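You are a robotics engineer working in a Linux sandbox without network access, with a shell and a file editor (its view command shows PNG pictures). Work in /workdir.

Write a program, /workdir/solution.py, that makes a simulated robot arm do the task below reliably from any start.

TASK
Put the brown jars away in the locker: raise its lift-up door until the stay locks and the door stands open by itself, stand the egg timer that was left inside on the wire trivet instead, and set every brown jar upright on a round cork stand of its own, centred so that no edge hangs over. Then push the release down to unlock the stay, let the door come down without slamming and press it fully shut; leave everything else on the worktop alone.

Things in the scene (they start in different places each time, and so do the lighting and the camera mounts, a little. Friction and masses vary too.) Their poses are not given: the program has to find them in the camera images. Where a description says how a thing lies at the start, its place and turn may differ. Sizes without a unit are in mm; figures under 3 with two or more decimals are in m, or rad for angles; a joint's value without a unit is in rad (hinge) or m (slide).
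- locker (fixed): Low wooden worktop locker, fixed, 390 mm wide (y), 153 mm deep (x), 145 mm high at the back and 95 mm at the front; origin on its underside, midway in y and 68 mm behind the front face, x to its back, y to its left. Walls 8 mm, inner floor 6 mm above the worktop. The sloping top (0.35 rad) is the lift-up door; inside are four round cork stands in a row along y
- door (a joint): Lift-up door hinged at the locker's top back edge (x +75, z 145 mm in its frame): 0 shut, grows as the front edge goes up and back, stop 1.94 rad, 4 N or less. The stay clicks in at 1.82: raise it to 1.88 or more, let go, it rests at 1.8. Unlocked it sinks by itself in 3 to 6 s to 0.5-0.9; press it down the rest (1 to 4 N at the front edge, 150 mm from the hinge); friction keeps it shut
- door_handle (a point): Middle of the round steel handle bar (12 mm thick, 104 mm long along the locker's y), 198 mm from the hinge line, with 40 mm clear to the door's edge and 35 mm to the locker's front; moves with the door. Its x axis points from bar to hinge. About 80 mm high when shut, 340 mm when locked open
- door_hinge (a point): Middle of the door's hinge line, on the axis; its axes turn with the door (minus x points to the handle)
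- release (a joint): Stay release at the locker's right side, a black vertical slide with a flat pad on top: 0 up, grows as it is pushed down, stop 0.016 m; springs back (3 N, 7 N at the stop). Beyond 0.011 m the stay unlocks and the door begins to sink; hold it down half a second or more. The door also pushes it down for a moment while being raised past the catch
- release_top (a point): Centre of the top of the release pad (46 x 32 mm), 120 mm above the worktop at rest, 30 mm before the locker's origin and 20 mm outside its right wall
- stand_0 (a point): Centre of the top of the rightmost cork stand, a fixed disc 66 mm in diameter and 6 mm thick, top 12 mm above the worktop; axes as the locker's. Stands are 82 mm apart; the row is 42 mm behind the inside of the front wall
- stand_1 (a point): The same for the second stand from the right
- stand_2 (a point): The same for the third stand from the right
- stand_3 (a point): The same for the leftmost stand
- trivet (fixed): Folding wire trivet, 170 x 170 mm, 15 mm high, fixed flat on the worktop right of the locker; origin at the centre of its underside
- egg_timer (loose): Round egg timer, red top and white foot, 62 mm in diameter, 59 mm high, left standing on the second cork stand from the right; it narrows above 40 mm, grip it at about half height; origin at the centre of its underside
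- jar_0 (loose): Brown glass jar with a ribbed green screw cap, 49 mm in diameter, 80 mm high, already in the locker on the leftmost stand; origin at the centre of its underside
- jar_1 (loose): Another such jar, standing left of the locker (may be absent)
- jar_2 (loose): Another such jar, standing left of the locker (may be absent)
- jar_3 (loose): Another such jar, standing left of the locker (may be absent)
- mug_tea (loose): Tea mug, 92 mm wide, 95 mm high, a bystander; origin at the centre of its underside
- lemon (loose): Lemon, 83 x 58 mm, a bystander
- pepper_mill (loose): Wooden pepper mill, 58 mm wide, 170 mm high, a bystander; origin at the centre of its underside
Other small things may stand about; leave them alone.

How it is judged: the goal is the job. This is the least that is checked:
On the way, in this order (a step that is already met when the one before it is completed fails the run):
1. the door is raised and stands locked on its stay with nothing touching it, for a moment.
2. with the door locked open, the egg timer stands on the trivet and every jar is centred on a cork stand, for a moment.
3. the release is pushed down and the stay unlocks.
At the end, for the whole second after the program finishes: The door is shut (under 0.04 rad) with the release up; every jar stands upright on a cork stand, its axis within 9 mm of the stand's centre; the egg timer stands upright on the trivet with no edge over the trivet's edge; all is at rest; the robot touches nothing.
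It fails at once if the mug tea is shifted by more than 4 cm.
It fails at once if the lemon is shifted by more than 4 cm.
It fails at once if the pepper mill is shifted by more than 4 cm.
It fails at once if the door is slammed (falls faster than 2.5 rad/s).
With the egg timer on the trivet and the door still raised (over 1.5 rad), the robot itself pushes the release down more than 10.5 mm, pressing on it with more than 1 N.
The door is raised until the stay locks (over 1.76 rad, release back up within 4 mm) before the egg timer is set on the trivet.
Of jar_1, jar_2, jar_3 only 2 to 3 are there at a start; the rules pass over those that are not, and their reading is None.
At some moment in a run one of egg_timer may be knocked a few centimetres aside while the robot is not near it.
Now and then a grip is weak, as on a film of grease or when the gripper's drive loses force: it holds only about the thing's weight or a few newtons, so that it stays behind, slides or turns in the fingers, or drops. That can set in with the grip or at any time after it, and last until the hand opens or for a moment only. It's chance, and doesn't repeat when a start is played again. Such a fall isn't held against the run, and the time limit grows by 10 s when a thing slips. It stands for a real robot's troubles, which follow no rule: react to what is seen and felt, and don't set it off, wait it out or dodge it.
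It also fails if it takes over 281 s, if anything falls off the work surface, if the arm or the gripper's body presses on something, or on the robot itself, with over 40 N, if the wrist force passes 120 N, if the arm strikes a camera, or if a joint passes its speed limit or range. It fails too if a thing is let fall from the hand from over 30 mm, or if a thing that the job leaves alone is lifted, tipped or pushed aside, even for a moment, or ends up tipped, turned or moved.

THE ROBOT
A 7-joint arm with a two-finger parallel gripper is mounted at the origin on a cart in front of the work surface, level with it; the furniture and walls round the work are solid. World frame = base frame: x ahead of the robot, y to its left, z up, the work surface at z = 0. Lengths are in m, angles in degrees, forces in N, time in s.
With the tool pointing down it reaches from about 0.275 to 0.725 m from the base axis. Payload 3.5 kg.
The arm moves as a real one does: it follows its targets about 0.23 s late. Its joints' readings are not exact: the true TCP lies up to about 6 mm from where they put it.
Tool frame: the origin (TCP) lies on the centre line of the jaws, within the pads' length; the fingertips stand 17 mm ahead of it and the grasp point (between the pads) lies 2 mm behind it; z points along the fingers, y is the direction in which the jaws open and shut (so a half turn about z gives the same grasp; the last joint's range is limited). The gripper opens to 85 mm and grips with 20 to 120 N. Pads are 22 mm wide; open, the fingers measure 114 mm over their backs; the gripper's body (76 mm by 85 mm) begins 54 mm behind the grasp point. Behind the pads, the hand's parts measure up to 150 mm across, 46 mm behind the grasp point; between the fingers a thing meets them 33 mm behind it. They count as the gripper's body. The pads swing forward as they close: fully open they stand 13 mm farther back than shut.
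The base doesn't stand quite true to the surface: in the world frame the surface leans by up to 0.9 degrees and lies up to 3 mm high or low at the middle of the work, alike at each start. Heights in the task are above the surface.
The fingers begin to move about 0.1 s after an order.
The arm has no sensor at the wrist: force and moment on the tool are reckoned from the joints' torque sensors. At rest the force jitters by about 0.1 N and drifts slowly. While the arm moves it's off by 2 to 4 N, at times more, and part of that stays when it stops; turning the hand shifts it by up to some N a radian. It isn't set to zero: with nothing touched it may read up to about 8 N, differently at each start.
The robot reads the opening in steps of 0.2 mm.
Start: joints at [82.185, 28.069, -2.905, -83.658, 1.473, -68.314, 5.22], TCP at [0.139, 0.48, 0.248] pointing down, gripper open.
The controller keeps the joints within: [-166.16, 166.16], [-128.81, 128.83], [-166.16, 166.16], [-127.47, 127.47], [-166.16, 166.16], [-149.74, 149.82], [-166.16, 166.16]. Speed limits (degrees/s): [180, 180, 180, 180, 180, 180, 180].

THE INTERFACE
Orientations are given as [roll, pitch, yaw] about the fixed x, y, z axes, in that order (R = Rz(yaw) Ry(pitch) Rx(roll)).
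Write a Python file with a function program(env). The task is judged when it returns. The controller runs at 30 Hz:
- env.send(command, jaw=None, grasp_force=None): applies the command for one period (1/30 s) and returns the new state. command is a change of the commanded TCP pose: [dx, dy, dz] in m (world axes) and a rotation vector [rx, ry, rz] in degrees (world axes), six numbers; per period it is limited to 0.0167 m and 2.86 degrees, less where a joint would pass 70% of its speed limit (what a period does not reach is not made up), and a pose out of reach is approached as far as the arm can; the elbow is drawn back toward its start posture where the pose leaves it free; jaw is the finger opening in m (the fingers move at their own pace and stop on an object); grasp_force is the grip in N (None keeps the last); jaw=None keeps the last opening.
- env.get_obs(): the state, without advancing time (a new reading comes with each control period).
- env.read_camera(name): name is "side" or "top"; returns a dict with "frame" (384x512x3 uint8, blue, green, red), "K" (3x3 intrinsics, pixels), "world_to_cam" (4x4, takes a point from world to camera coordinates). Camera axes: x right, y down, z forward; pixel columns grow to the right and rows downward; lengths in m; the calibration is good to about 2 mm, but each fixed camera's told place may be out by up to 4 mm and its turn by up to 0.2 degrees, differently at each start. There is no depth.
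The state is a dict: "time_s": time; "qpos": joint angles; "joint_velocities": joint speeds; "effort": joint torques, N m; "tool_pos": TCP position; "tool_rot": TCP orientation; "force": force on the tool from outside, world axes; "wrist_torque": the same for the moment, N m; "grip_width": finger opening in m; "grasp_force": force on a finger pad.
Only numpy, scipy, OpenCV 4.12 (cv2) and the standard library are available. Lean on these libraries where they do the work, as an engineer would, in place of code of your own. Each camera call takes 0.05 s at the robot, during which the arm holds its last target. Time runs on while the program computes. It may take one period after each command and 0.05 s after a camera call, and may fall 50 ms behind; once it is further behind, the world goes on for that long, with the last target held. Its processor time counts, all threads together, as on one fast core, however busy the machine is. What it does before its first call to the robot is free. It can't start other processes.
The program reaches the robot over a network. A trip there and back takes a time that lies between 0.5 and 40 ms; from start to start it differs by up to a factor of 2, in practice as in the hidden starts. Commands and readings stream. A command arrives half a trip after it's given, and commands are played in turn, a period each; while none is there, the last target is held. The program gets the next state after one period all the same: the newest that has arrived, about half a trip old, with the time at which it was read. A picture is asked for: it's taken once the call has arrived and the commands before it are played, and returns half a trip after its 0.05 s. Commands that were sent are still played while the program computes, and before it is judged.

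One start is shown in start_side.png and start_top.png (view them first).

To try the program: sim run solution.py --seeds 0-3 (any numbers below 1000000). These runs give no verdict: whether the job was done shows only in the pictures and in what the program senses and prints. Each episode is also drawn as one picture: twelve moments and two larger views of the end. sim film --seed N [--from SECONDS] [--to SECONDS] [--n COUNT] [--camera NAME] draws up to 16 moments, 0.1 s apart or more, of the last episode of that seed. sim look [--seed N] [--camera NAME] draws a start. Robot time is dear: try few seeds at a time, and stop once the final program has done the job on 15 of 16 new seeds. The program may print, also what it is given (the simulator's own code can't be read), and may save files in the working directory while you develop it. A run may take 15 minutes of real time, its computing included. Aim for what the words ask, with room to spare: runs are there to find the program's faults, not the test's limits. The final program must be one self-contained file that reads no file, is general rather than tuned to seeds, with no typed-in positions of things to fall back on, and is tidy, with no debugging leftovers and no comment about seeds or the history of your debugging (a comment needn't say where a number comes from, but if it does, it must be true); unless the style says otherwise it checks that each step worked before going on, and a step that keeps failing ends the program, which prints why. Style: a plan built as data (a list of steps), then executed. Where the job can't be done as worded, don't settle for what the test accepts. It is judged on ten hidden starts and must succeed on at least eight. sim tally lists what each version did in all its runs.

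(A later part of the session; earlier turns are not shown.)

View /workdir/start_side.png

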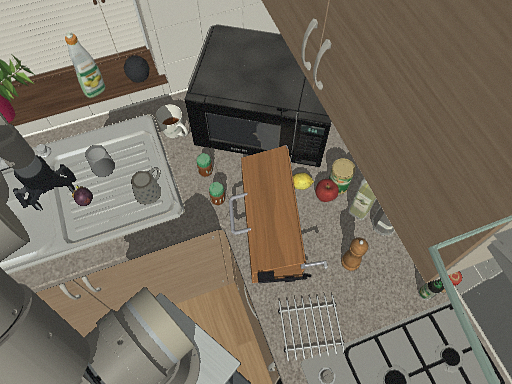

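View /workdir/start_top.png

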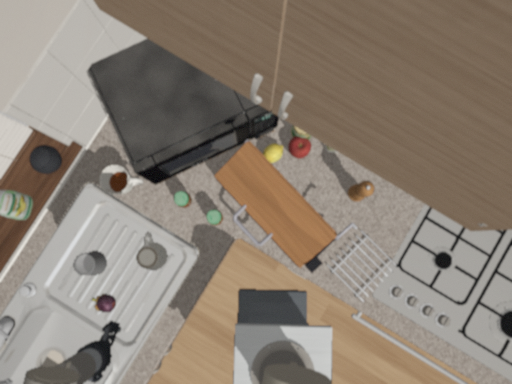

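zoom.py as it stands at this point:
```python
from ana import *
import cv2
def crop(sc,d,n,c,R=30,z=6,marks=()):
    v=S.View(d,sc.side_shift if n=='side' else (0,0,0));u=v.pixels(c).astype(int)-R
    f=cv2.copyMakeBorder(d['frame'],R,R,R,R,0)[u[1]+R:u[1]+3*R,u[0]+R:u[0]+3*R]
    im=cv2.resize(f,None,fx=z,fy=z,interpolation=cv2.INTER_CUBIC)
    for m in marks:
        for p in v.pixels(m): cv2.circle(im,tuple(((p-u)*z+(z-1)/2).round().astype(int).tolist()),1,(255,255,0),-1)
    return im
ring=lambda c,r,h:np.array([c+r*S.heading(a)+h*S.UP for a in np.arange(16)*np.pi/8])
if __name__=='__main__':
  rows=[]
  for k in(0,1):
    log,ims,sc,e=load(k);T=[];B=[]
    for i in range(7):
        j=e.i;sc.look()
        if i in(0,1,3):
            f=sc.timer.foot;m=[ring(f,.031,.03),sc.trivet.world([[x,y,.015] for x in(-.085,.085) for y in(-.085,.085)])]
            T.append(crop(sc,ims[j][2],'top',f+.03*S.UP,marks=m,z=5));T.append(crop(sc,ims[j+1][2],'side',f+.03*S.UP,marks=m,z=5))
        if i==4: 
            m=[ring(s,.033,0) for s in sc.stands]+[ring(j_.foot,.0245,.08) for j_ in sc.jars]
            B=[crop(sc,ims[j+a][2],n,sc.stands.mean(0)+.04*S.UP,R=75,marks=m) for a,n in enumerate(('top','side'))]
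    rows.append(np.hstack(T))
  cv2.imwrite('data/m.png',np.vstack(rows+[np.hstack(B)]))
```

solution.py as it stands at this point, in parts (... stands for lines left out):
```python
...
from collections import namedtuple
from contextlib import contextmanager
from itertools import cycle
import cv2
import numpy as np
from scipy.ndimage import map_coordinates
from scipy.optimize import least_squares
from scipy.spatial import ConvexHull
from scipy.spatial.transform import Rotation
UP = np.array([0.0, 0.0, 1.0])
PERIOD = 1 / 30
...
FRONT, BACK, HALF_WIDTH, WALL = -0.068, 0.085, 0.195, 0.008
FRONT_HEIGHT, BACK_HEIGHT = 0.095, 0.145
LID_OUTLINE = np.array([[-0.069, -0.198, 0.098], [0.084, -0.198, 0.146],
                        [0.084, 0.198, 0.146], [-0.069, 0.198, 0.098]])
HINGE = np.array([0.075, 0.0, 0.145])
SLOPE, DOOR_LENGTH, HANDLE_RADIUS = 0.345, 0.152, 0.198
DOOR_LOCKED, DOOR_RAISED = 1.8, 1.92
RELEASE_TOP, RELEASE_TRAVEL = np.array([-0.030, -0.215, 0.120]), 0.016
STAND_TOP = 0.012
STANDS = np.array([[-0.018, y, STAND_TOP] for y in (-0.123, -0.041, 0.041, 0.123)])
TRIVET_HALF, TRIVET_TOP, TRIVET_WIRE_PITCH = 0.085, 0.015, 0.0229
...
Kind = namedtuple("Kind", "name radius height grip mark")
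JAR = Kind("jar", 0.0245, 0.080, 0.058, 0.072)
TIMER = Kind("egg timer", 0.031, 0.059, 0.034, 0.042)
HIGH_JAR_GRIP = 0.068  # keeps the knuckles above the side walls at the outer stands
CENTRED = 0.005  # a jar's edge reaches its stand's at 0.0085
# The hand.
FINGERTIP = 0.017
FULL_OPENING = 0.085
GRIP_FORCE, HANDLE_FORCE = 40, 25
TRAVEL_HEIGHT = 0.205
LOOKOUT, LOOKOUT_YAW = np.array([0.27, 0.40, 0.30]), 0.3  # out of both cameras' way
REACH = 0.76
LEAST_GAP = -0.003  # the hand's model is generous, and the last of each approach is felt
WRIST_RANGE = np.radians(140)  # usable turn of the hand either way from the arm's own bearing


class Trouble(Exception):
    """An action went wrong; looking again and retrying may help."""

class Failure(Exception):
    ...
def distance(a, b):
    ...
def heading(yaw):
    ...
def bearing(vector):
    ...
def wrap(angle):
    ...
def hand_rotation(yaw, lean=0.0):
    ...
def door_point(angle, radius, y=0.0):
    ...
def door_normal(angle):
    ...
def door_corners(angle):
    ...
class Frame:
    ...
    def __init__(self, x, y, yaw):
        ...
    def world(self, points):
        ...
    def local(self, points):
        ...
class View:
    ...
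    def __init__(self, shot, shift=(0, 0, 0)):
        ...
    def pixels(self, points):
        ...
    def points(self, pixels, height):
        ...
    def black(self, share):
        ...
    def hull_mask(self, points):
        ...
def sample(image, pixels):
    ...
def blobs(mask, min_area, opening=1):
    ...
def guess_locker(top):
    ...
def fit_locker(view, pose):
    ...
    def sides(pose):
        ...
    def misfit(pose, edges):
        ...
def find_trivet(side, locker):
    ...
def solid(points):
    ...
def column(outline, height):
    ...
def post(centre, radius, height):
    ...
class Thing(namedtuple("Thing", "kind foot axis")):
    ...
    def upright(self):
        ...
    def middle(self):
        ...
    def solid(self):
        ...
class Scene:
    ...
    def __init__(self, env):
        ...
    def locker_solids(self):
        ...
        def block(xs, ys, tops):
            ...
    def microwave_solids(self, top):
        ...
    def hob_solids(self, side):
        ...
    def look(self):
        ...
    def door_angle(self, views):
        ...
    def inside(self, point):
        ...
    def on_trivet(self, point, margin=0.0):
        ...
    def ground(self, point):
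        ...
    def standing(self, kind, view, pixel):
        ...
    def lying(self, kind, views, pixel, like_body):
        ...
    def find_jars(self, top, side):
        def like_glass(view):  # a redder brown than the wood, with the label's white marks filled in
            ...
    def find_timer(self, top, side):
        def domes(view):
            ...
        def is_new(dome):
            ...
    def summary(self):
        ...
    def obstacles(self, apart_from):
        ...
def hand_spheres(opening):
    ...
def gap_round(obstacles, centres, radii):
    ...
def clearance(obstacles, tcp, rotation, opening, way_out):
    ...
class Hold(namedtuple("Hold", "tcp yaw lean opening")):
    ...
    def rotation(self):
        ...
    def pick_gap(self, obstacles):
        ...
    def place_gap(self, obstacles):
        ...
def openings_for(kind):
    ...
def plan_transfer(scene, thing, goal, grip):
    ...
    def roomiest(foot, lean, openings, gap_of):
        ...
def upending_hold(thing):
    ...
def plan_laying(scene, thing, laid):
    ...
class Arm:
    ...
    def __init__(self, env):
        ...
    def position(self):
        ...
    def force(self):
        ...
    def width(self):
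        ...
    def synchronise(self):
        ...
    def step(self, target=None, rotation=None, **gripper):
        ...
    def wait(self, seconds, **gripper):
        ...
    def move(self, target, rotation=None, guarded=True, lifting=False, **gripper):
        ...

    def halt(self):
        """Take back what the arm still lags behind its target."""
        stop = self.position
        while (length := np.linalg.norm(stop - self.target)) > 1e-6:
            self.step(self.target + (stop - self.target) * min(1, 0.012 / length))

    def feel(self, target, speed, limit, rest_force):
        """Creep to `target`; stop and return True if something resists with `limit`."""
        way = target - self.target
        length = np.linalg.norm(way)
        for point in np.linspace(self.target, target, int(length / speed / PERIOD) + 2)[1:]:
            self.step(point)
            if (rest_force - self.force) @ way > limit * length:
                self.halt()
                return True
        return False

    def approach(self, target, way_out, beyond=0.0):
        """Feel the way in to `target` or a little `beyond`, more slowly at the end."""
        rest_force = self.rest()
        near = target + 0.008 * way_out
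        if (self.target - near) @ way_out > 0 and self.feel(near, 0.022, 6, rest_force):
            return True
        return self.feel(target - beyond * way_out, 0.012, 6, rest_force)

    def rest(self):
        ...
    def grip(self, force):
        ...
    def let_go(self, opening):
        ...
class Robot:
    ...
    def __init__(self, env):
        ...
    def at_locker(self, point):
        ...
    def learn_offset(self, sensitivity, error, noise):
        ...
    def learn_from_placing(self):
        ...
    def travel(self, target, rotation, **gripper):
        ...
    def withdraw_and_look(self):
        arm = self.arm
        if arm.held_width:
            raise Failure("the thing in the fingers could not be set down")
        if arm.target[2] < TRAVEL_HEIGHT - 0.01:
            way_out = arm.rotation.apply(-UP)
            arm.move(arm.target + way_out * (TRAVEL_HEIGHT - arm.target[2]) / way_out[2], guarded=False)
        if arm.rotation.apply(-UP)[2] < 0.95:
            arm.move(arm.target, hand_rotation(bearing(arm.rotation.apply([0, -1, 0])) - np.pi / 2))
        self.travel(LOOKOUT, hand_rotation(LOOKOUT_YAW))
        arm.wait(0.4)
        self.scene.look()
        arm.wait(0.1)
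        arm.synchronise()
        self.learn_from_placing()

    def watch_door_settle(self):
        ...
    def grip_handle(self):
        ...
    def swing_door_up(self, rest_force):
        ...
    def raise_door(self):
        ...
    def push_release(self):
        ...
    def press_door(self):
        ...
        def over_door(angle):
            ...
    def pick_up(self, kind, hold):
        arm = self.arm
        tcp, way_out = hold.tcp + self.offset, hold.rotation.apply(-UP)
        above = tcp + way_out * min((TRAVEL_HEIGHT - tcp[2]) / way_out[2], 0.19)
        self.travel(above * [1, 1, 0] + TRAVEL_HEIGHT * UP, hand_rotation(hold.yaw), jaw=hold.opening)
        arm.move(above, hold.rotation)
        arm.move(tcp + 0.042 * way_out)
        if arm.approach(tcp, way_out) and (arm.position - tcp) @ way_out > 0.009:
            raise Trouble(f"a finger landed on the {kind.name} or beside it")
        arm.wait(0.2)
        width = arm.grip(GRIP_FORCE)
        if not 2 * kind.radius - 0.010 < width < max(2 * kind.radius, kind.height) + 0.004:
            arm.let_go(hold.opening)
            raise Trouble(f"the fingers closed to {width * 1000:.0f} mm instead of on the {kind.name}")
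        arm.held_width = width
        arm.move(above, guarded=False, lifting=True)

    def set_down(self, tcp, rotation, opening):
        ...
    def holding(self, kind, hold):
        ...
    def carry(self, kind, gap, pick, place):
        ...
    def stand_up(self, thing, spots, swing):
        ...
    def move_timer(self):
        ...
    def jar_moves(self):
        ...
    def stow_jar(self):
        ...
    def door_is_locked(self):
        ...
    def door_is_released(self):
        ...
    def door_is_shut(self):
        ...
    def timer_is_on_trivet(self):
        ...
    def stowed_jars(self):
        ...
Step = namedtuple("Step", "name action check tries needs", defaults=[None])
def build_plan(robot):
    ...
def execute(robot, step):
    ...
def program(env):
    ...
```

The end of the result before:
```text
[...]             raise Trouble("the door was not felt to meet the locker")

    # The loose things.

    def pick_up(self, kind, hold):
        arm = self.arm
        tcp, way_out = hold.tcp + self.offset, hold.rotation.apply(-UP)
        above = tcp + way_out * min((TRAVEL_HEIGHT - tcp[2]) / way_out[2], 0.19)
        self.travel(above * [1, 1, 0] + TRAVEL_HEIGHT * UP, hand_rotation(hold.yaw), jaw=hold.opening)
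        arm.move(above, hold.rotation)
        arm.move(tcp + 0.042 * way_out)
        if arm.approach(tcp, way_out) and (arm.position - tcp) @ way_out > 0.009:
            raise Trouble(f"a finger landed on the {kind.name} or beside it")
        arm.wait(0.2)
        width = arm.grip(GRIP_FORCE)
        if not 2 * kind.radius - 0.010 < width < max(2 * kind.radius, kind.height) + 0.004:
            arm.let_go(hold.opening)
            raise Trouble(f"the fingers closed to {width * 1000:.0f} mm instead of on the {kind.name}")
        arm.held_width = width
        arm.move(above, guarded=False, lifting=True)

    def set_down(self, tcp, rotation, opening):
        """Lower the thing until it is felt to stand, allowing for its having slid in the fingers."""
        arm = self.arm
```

```bash
cd /workdir; python3 - <<'E'
s=open('solution.py').read()
def rep(a,b):
    global s
    assert s.count(a)==1,a
    s=s.replace(a,b)
def span(a,b,new):
    global s
    assert s.count(a)==1,a
    i=s.index(a);j=s.index(b,i);s=s[:i]+new+s[j:]
rep("hand_rotation(hold.yaw), jaw=hold.opening)","hand_rotation(hold.yaw, min(hold.lean, 0.45)),\n                    jaw=hold.opening)")
rep("[2] < 0.95:","[2] < 0.85:  # straighten a hand that leans far")
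rep("  # the hand's model is generous, and the last of each approach is felt","  # a slight overlap in the model is tried, as the last of each approach is felt")
span("    def feel(","    def approach(",'''    def feel(self, target, speed, limit, rest_force):
        """Creep to `target`; stop and return True if something resists with `limit` and keeps resisting."""
        way = (target - self.target) / max(np.linalg.norm(target - self.target), 1e-9)
        stops = 0
        while (left := np.linalg.norm(target - self.target)) > 1e-6:
            self.step(self.target + (target - self.target) * min(1, speed * PERIOD / left))
            if (rest_force - self.force) @ way > limit:
                self.halt()
                self.wait(0.1)
                stops += 1
                if (rest_force - self.force) @ way > limit / 2 or stops == 3:
                    return True
        return False

''')
open('solution.py','w').write(s)
E
python3 -c "import solution"; time sim run solution.py --seeds 100-103
```

```text
seed 100: ran (121.88 s)
  peaks (forces smoothed over 0.04 s; joint_speed as a share of its limit): {'wrist_N': 30.75, 'joint_speed': 0.67}
  printed:
      0.3 s  raise the door until the stay locks (try 1)
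             door 1.86 rad; timer 330 mm from the trivet's centre; jars off their stands' centres: 1.9 mm
     17.4 s  stand the egg timer on the trivet (try 1)
             door 1.86 rad; timer 31 mm from the trivet's centre; jars off their stands' centres: 1.9 mm
     35.3 s  have 2 jars centred on stands (try 1)
             door 1.86 rad; timer 31 mm from the trivet's centre; jars off their stands' centres: 1.8 mm, 8.3 mm
     51.3 s  have 2 jars centred on stands (try 2)
             door 1.86 rad; timer 32 mm from the trivet's centre; jars off their stands' centres: 1.7 mm, 1.6 mm
     65.3 s  have 3 jars centred on stands (try 1)
             door 1.86 rad; timer 31 mm from the trivet's centre; jars off their stands' centres: 1.7 mm, 1.5 mm, 0.9 mm
     80.8 s  have 4 jars centred on stands (try 1)
             door 1.86 rad; timer 31 mm from the trivet's centre; jars off their stands' centres: 1.8 mm, 1.5 mm, 1.0 mm, 3.0 mm
     97.1 s  push the release (try 1)
             door 0.87 rad; timer 32 mm from the trivet's centre; jars off their stands' centres: -
    108.4 s  press the door shut (try 1)
             door 0.00 rad; timer 31 mm from the trivet's centre; jars off their stands' centres: -
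    Done: every step was checked.
seed 101: ran (110.1 s, 0.05 s of it while the program computed)
  peaks (forces smoothed over 0.04 s; joint_speed as a share of its limit): {'wrist_N': 29.43, 'joint_speed': 0.65}
  printed:
      0.3 s  raise the door until the stay locks (try 1)
             door 1.83 rad; timer 346 mm from the trivet's centre; jars off their stands' centres: 4.4 mm
     17.5 s  stand the egg timer on the trivet (try 1)
             door 1.83 rad; timer 56 mm from the trivet's centre; jars off their stands' centres: 4.5 mm
     35.3 s  stand the egg timer on the trivet (try 2)
             door 1.83 rad; timer 2 mm from the trivet's centre; jars off their stands' centres: 4.5 mm
     53.6 s  have 2 jars centred on stands (try 1)
             door 1.83 rad; timer 2 mm from the trivet's centre; jars off their stands' centres: 4.5 mm, 3.6 mm
     70.5 s  have 3 jars centred on stands (try 1)
             door 1.83 rad; timer 2 mm from the trivet's centre; jars off their stands' centres: 4.5 mm, 3.6 mm, 4.1 mm
     85.9 s  push the release (try 1)
             door 0.84 rad; timer 2 mm from the trivet's centre; jars off their stands' centres: -
     97.3 s  press the door shut (try 1)
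             door 0.00 rad; timer 2 mm from the trivet's centre; jars off their stands' centres: -
    Done: every step was checked.
seed 102: ran (90.08 s, 0.05 s of it while the program computed)
  peaks (forces smoothed over 0.04 s; joint_speed as a share of its limit): {'wrist_N': 30.85, 'joint_speed': 0.67}
  printed:
      0.3 s  raise the door until the stay locks (try 1)
             door 1.86 rad; timer 321 mm from the trivet's centre; jars off their stands' centres: 3.1 mm
     17.5 s  stand the egg timer on the trivet (try 1)
             door 1.86 rad; timer 3 mm from the trivet's centre; jars off their stands' centres: 2.9 mm
     35.4 s  have 2 jars centred on stands (try 1)
             door 1.86 rad; timer 3 mm from the trivet's centre; jars off their stands' centres: 3.1 mm, 0.8 mm
     50.6 s  have 3 jars centred on stands (try 1)
             door 1.86 rad; timer 37 mm from the trivet's centre; jars off their stands' centres: 3.2 mm, 0.8 mm, 1.1 mm
     66.1 s  push the release (try 1)
             door 0.84 rad; timer 37 mm from the trivet's centre; jars off their stands' centres: -
     77.4 s  press the door shut (try 1)
             door 0.00 rad; timer 37 mm from the trivet's centre; jars off their stands' centres: -
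    Done: every step was checked.
seed 103: ran (122.47 s, 0.05 s of it while the program computed)
  peaks (forces smoothed over 0.04 s; joint_speed as a share of its limit): {'wrist_N': 30.6, 'joint_speed': 0.66}
  printed:
      0.3 s  raise the door until the stay locks (try 1)
             door 1.86 rad; timer 335 mm from the trivet's centre; jars off their stands' centres: 1.7 mm
     17.4 s  stand the egg timer on the trivet (try 1)
             door 1.86 rad; timer 2 mm from the trivet's centre; jars off their stands' centres: 1.7 mm
     35.1 s  have 2 jars centred on stands (try 1)
             door 1.86 rad; timer 68 mm from the trivet's centre; jars off their stands' centres: 1.7 mm, 5.3 mm
     49.8 s  have 2 jars centred on stands (try 2)
             door 1.86 rad; timer 68 mm from the trivet's centre; jars off their stands' centres: 1.8 mm, 1.1 mm
     65.0 s  have 3 jars centred on stands (try 1)
             door 1.86 rad; timer 69 mm from the trivet's centre; jars off their stands' centres: 1.7 mm, 1.1 mm, 2.3 mm
     80.2 s  stand the egg timer on the trivet (try 1)
             door 1.86 rad; timer 4 mm from the trivet's centre; jars off their stands' centres: 1.7 mm, 1.1 mm, 2.3 mm
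     98.5 s  push the release (try 1)
             door 0.84 rad; timer 4 mm from the trivet's centre; jars off their stands' centres: -
    109.8 s  press the door shut (try 1)
             door 0.00 rad; timer 4 mm from the trivet's centre; jars off their stands' centres: -
    Done: every step was checked.
seed 100 drawn, picture: /workdir/pics/film_26_100.png
seed 101 drawn, picture: /workdir/pics/film_26_101.png
seed 102 drawn, picture: /workdir/pics/film_26_102.png
seed 103 drawn, picture: /workdir/pics/film_26_103.png
4 run

real	11m13.503s
user	0m0.084s
sys	0m0.018s
```

View /workdir/pics/film_26_101.png

```bash
cd /workdir; cat > mis3.py <<'E'

def _program(env):
    r=Robot(env);execute(r,build_plan(r)[0])
E
cat solution.py devtail.py mis3.py > dev.py; sim run dev.py --seeds 100,101,103 | grep -v drawn; cat > st.py <<'E'
from zoom import *
import glob
from scipy.optimize import minimize
rows=[]
for k in [0,1,2]+list(range(6,len(glob.glob('data/run*')))):
    log,ims,sc,e=load(k);j=e.i;sc.look();out=[]
    for a,n in enumerate(('top','side')):
        v=S.View(ims[j+a][2],sc.side_shift*a)
        for i in (0,2):
            r0=ring(sc.stands[i],.029,0);A=np.arange(48)*np.pi/24;U=np.array([S.heading(x) for x in A])
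            d=np.arange(-.008,.0081,.0004);G=np.array([[x,y,0] for x in d for y in d])@sc.locker.axes
            hue=v.red_excess/np.maximum(v.warm*v.light,5)
            f=lambda r:S.sample(hue,v.pixels(sc.stands[i]+G[:,None]+r*U)).mean(1)
            s=f(.037)-f(.029);out.append(np.round(sc.locker.axes@G[s.argmax()]*1000,1)[:2].tolist()+[round(float(s.max()),2)])
    print(k,out,'jar0',(sc.locker.local([x.foot for x in sc.jars if sc.inside(x.foot)][0])-S.STANDS[3])[:2]*1000,'shift',sc.locker.axes@sc.side_shift*1000)
    m=[ring(s,.033,0) for s in sc.stands]
    rows.append(crop(sc,ims[j][2],'top',sc.stands.mean(0)+.04*S.UP,R=60,z=5,marks=m))
cv2.imwrite('data/m.png',np.vstack([np.hstack(rows[:3]),np.hstack(rows[3:6])]))
E
python3 st.py
```

View /workdir/data/m.png

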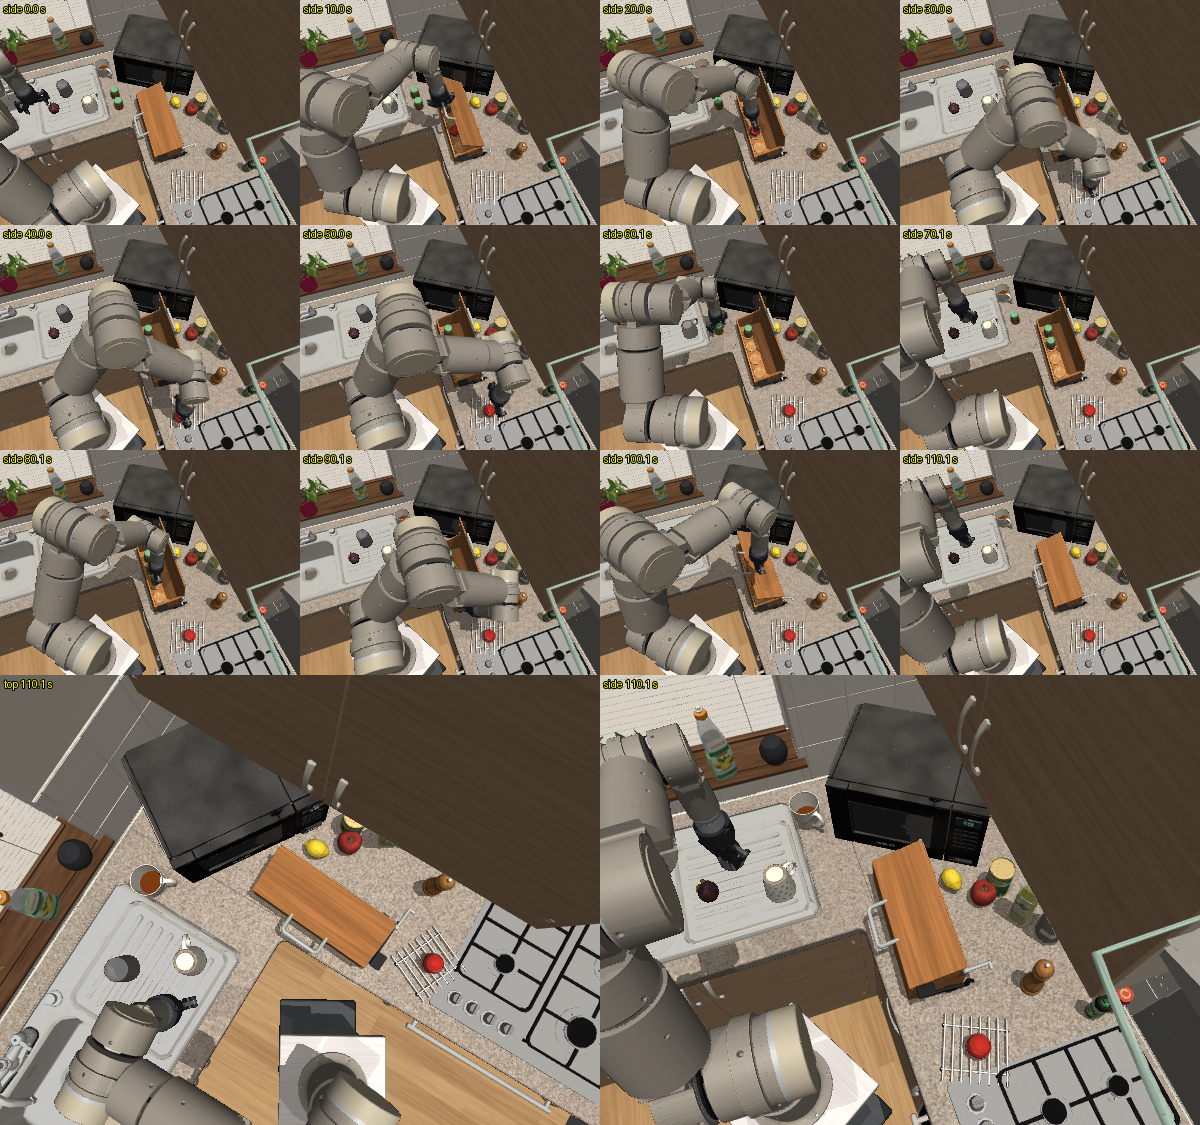

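```text
seed 100: ran (18.77 s, 0.05 s of it while the program computed)
  peaks (forces smoothed over 0.04 s; joint_speed as a share of its limit): {'wrist_N': 14.5, 'joint_speed': 0.34}
  printed:
         door 0.00 jars [([-200.2, 212.2], 1), ([-196.8, 136.6], 1), ([-202.2, 35.5], 1)] timer None
      0.3 s  raise the door until the stay locks (try 1)
         width 11.1 32
         offset [-1.4, 3.5, 0.0] -> [0.1, 3.5, 0.0]
         door 1.86 jars [([-16.6, 121.8], 1), ([-200.4, 212.0], 1), ([-196.7, 136.5], 1), ([-202.3, 35.6], 1)] timer ([-11.8, -37.6], [-127.8, 304.4], 1)
             door 1.86 rad; timer 330 mm from the trivet's centre; jars off their stands' centres: 1.8 mm
    saved 8 wall 94
seed 101: ran (18.79 s, 0.05 s of it while the program computed)
  peaks (forces smoothed over 0.04 s; joint_speed as a share of its limit): {'wrist_N': 15.88, 'joint_speed': 0.4}
  printed:
         door 0.00 jars [([-182.4, 269.3], 1), ([-175.5, 190.9], 1)] timer None
      0.3 s  raise the door until the stay locks (try 1)
         width 11.1 32
         offset [1.5, 0.9, 0.0] -> [3.0, 0.9, 0.0]
         door 1.83 jars [([-15.2, 119.7], 1), ([-182.4, 269.3], 1), ([-175.5, 190.7], 1)] timer ([-19.4, -32.6], [196.6, -284.9], 1)
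             door 1.83 rad; timer 346 mm from the trivet's centre; jars off their stands' centres: 4.4 mm
    saved 6 wall 73
seed 103: ran (18.65 s)
  peaks (forces smoothed over 0.04 s; joint_speed as a share of its limit): {'wrist_N': 28.76, 'joint_speed': 0.38}
  printed:
         door 0.00 jars [([-206.2, 213.3], 1), ([-146.8, 106.2], 1)] timer None
      0.3 s  raise the door until the stay locks (try 1)
         width 11.1 32
         offset [-1.2, 0.2, 0.0] -> [6.6, 0.2, 0.0]
         door 1.86 jars [([-17.5, 121.4], 1), ([-206.2, 213.3], 1), ([-146.9, 106.3], 1)] timer ([-18.1, -49.9], [168.2, -290.5], 1)
             door 1.86 rad; timer 336 mm from the trivet's centre; jars off their stands' centres: 1.7 mm
    saved 7 wall 81
3 run
0 [[0.8, 8.0, 0.06], [0.8, 1.6, 0.04], [0.0, -4.0, 0.07], [0.4, -4.8, 0.07]] jar0 [-0.2  0.9] shift [-5.6  1.6  0. ]
1 [[1.2, 1.6, 0.06], [0.8, 0.8, 0.06], [-0.4, -3.2, 0.08], [-0.8, -2.0, 0.11]] jar0 [2.8 2. ] shift [8.4 0.  0. ]
2 [[0.0, 1.2, 0.1], [-0.4, -0.4, 0.1], [0.0, -3.6, 0.19], [-0.8, -0.8, 0.18]] jar0 [-0.2 -2.5] shift [0.7 4.7 0. ]
6 [[2.0, 1.2, 0.04], [1.6, 1.2, 0.05], [0.8, -3.6, 0.08], [0.0, -2.0, 0.12]] jar0 [ 2.8 -3.3] shift [3.  1.7 0. ]
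7 [[-0.8, 8.0, 0.04], [-0.4, 0.8, 0.03], [0.4, -4.0, 0.09], [0.0, -3.2, 0.09]] jar0 [ 0.5 -1.6] shift [-2.5  0.3  0. ]
8 [[1.2, 1.6, 0.04], [1.2, 2.0, 0.05], [0.4, -3.6, 0.08], [-0.8, -4.4, 0.12]] jar0 [ 1.4 -1.2] shift [-2.7  7.1  0. ]
```

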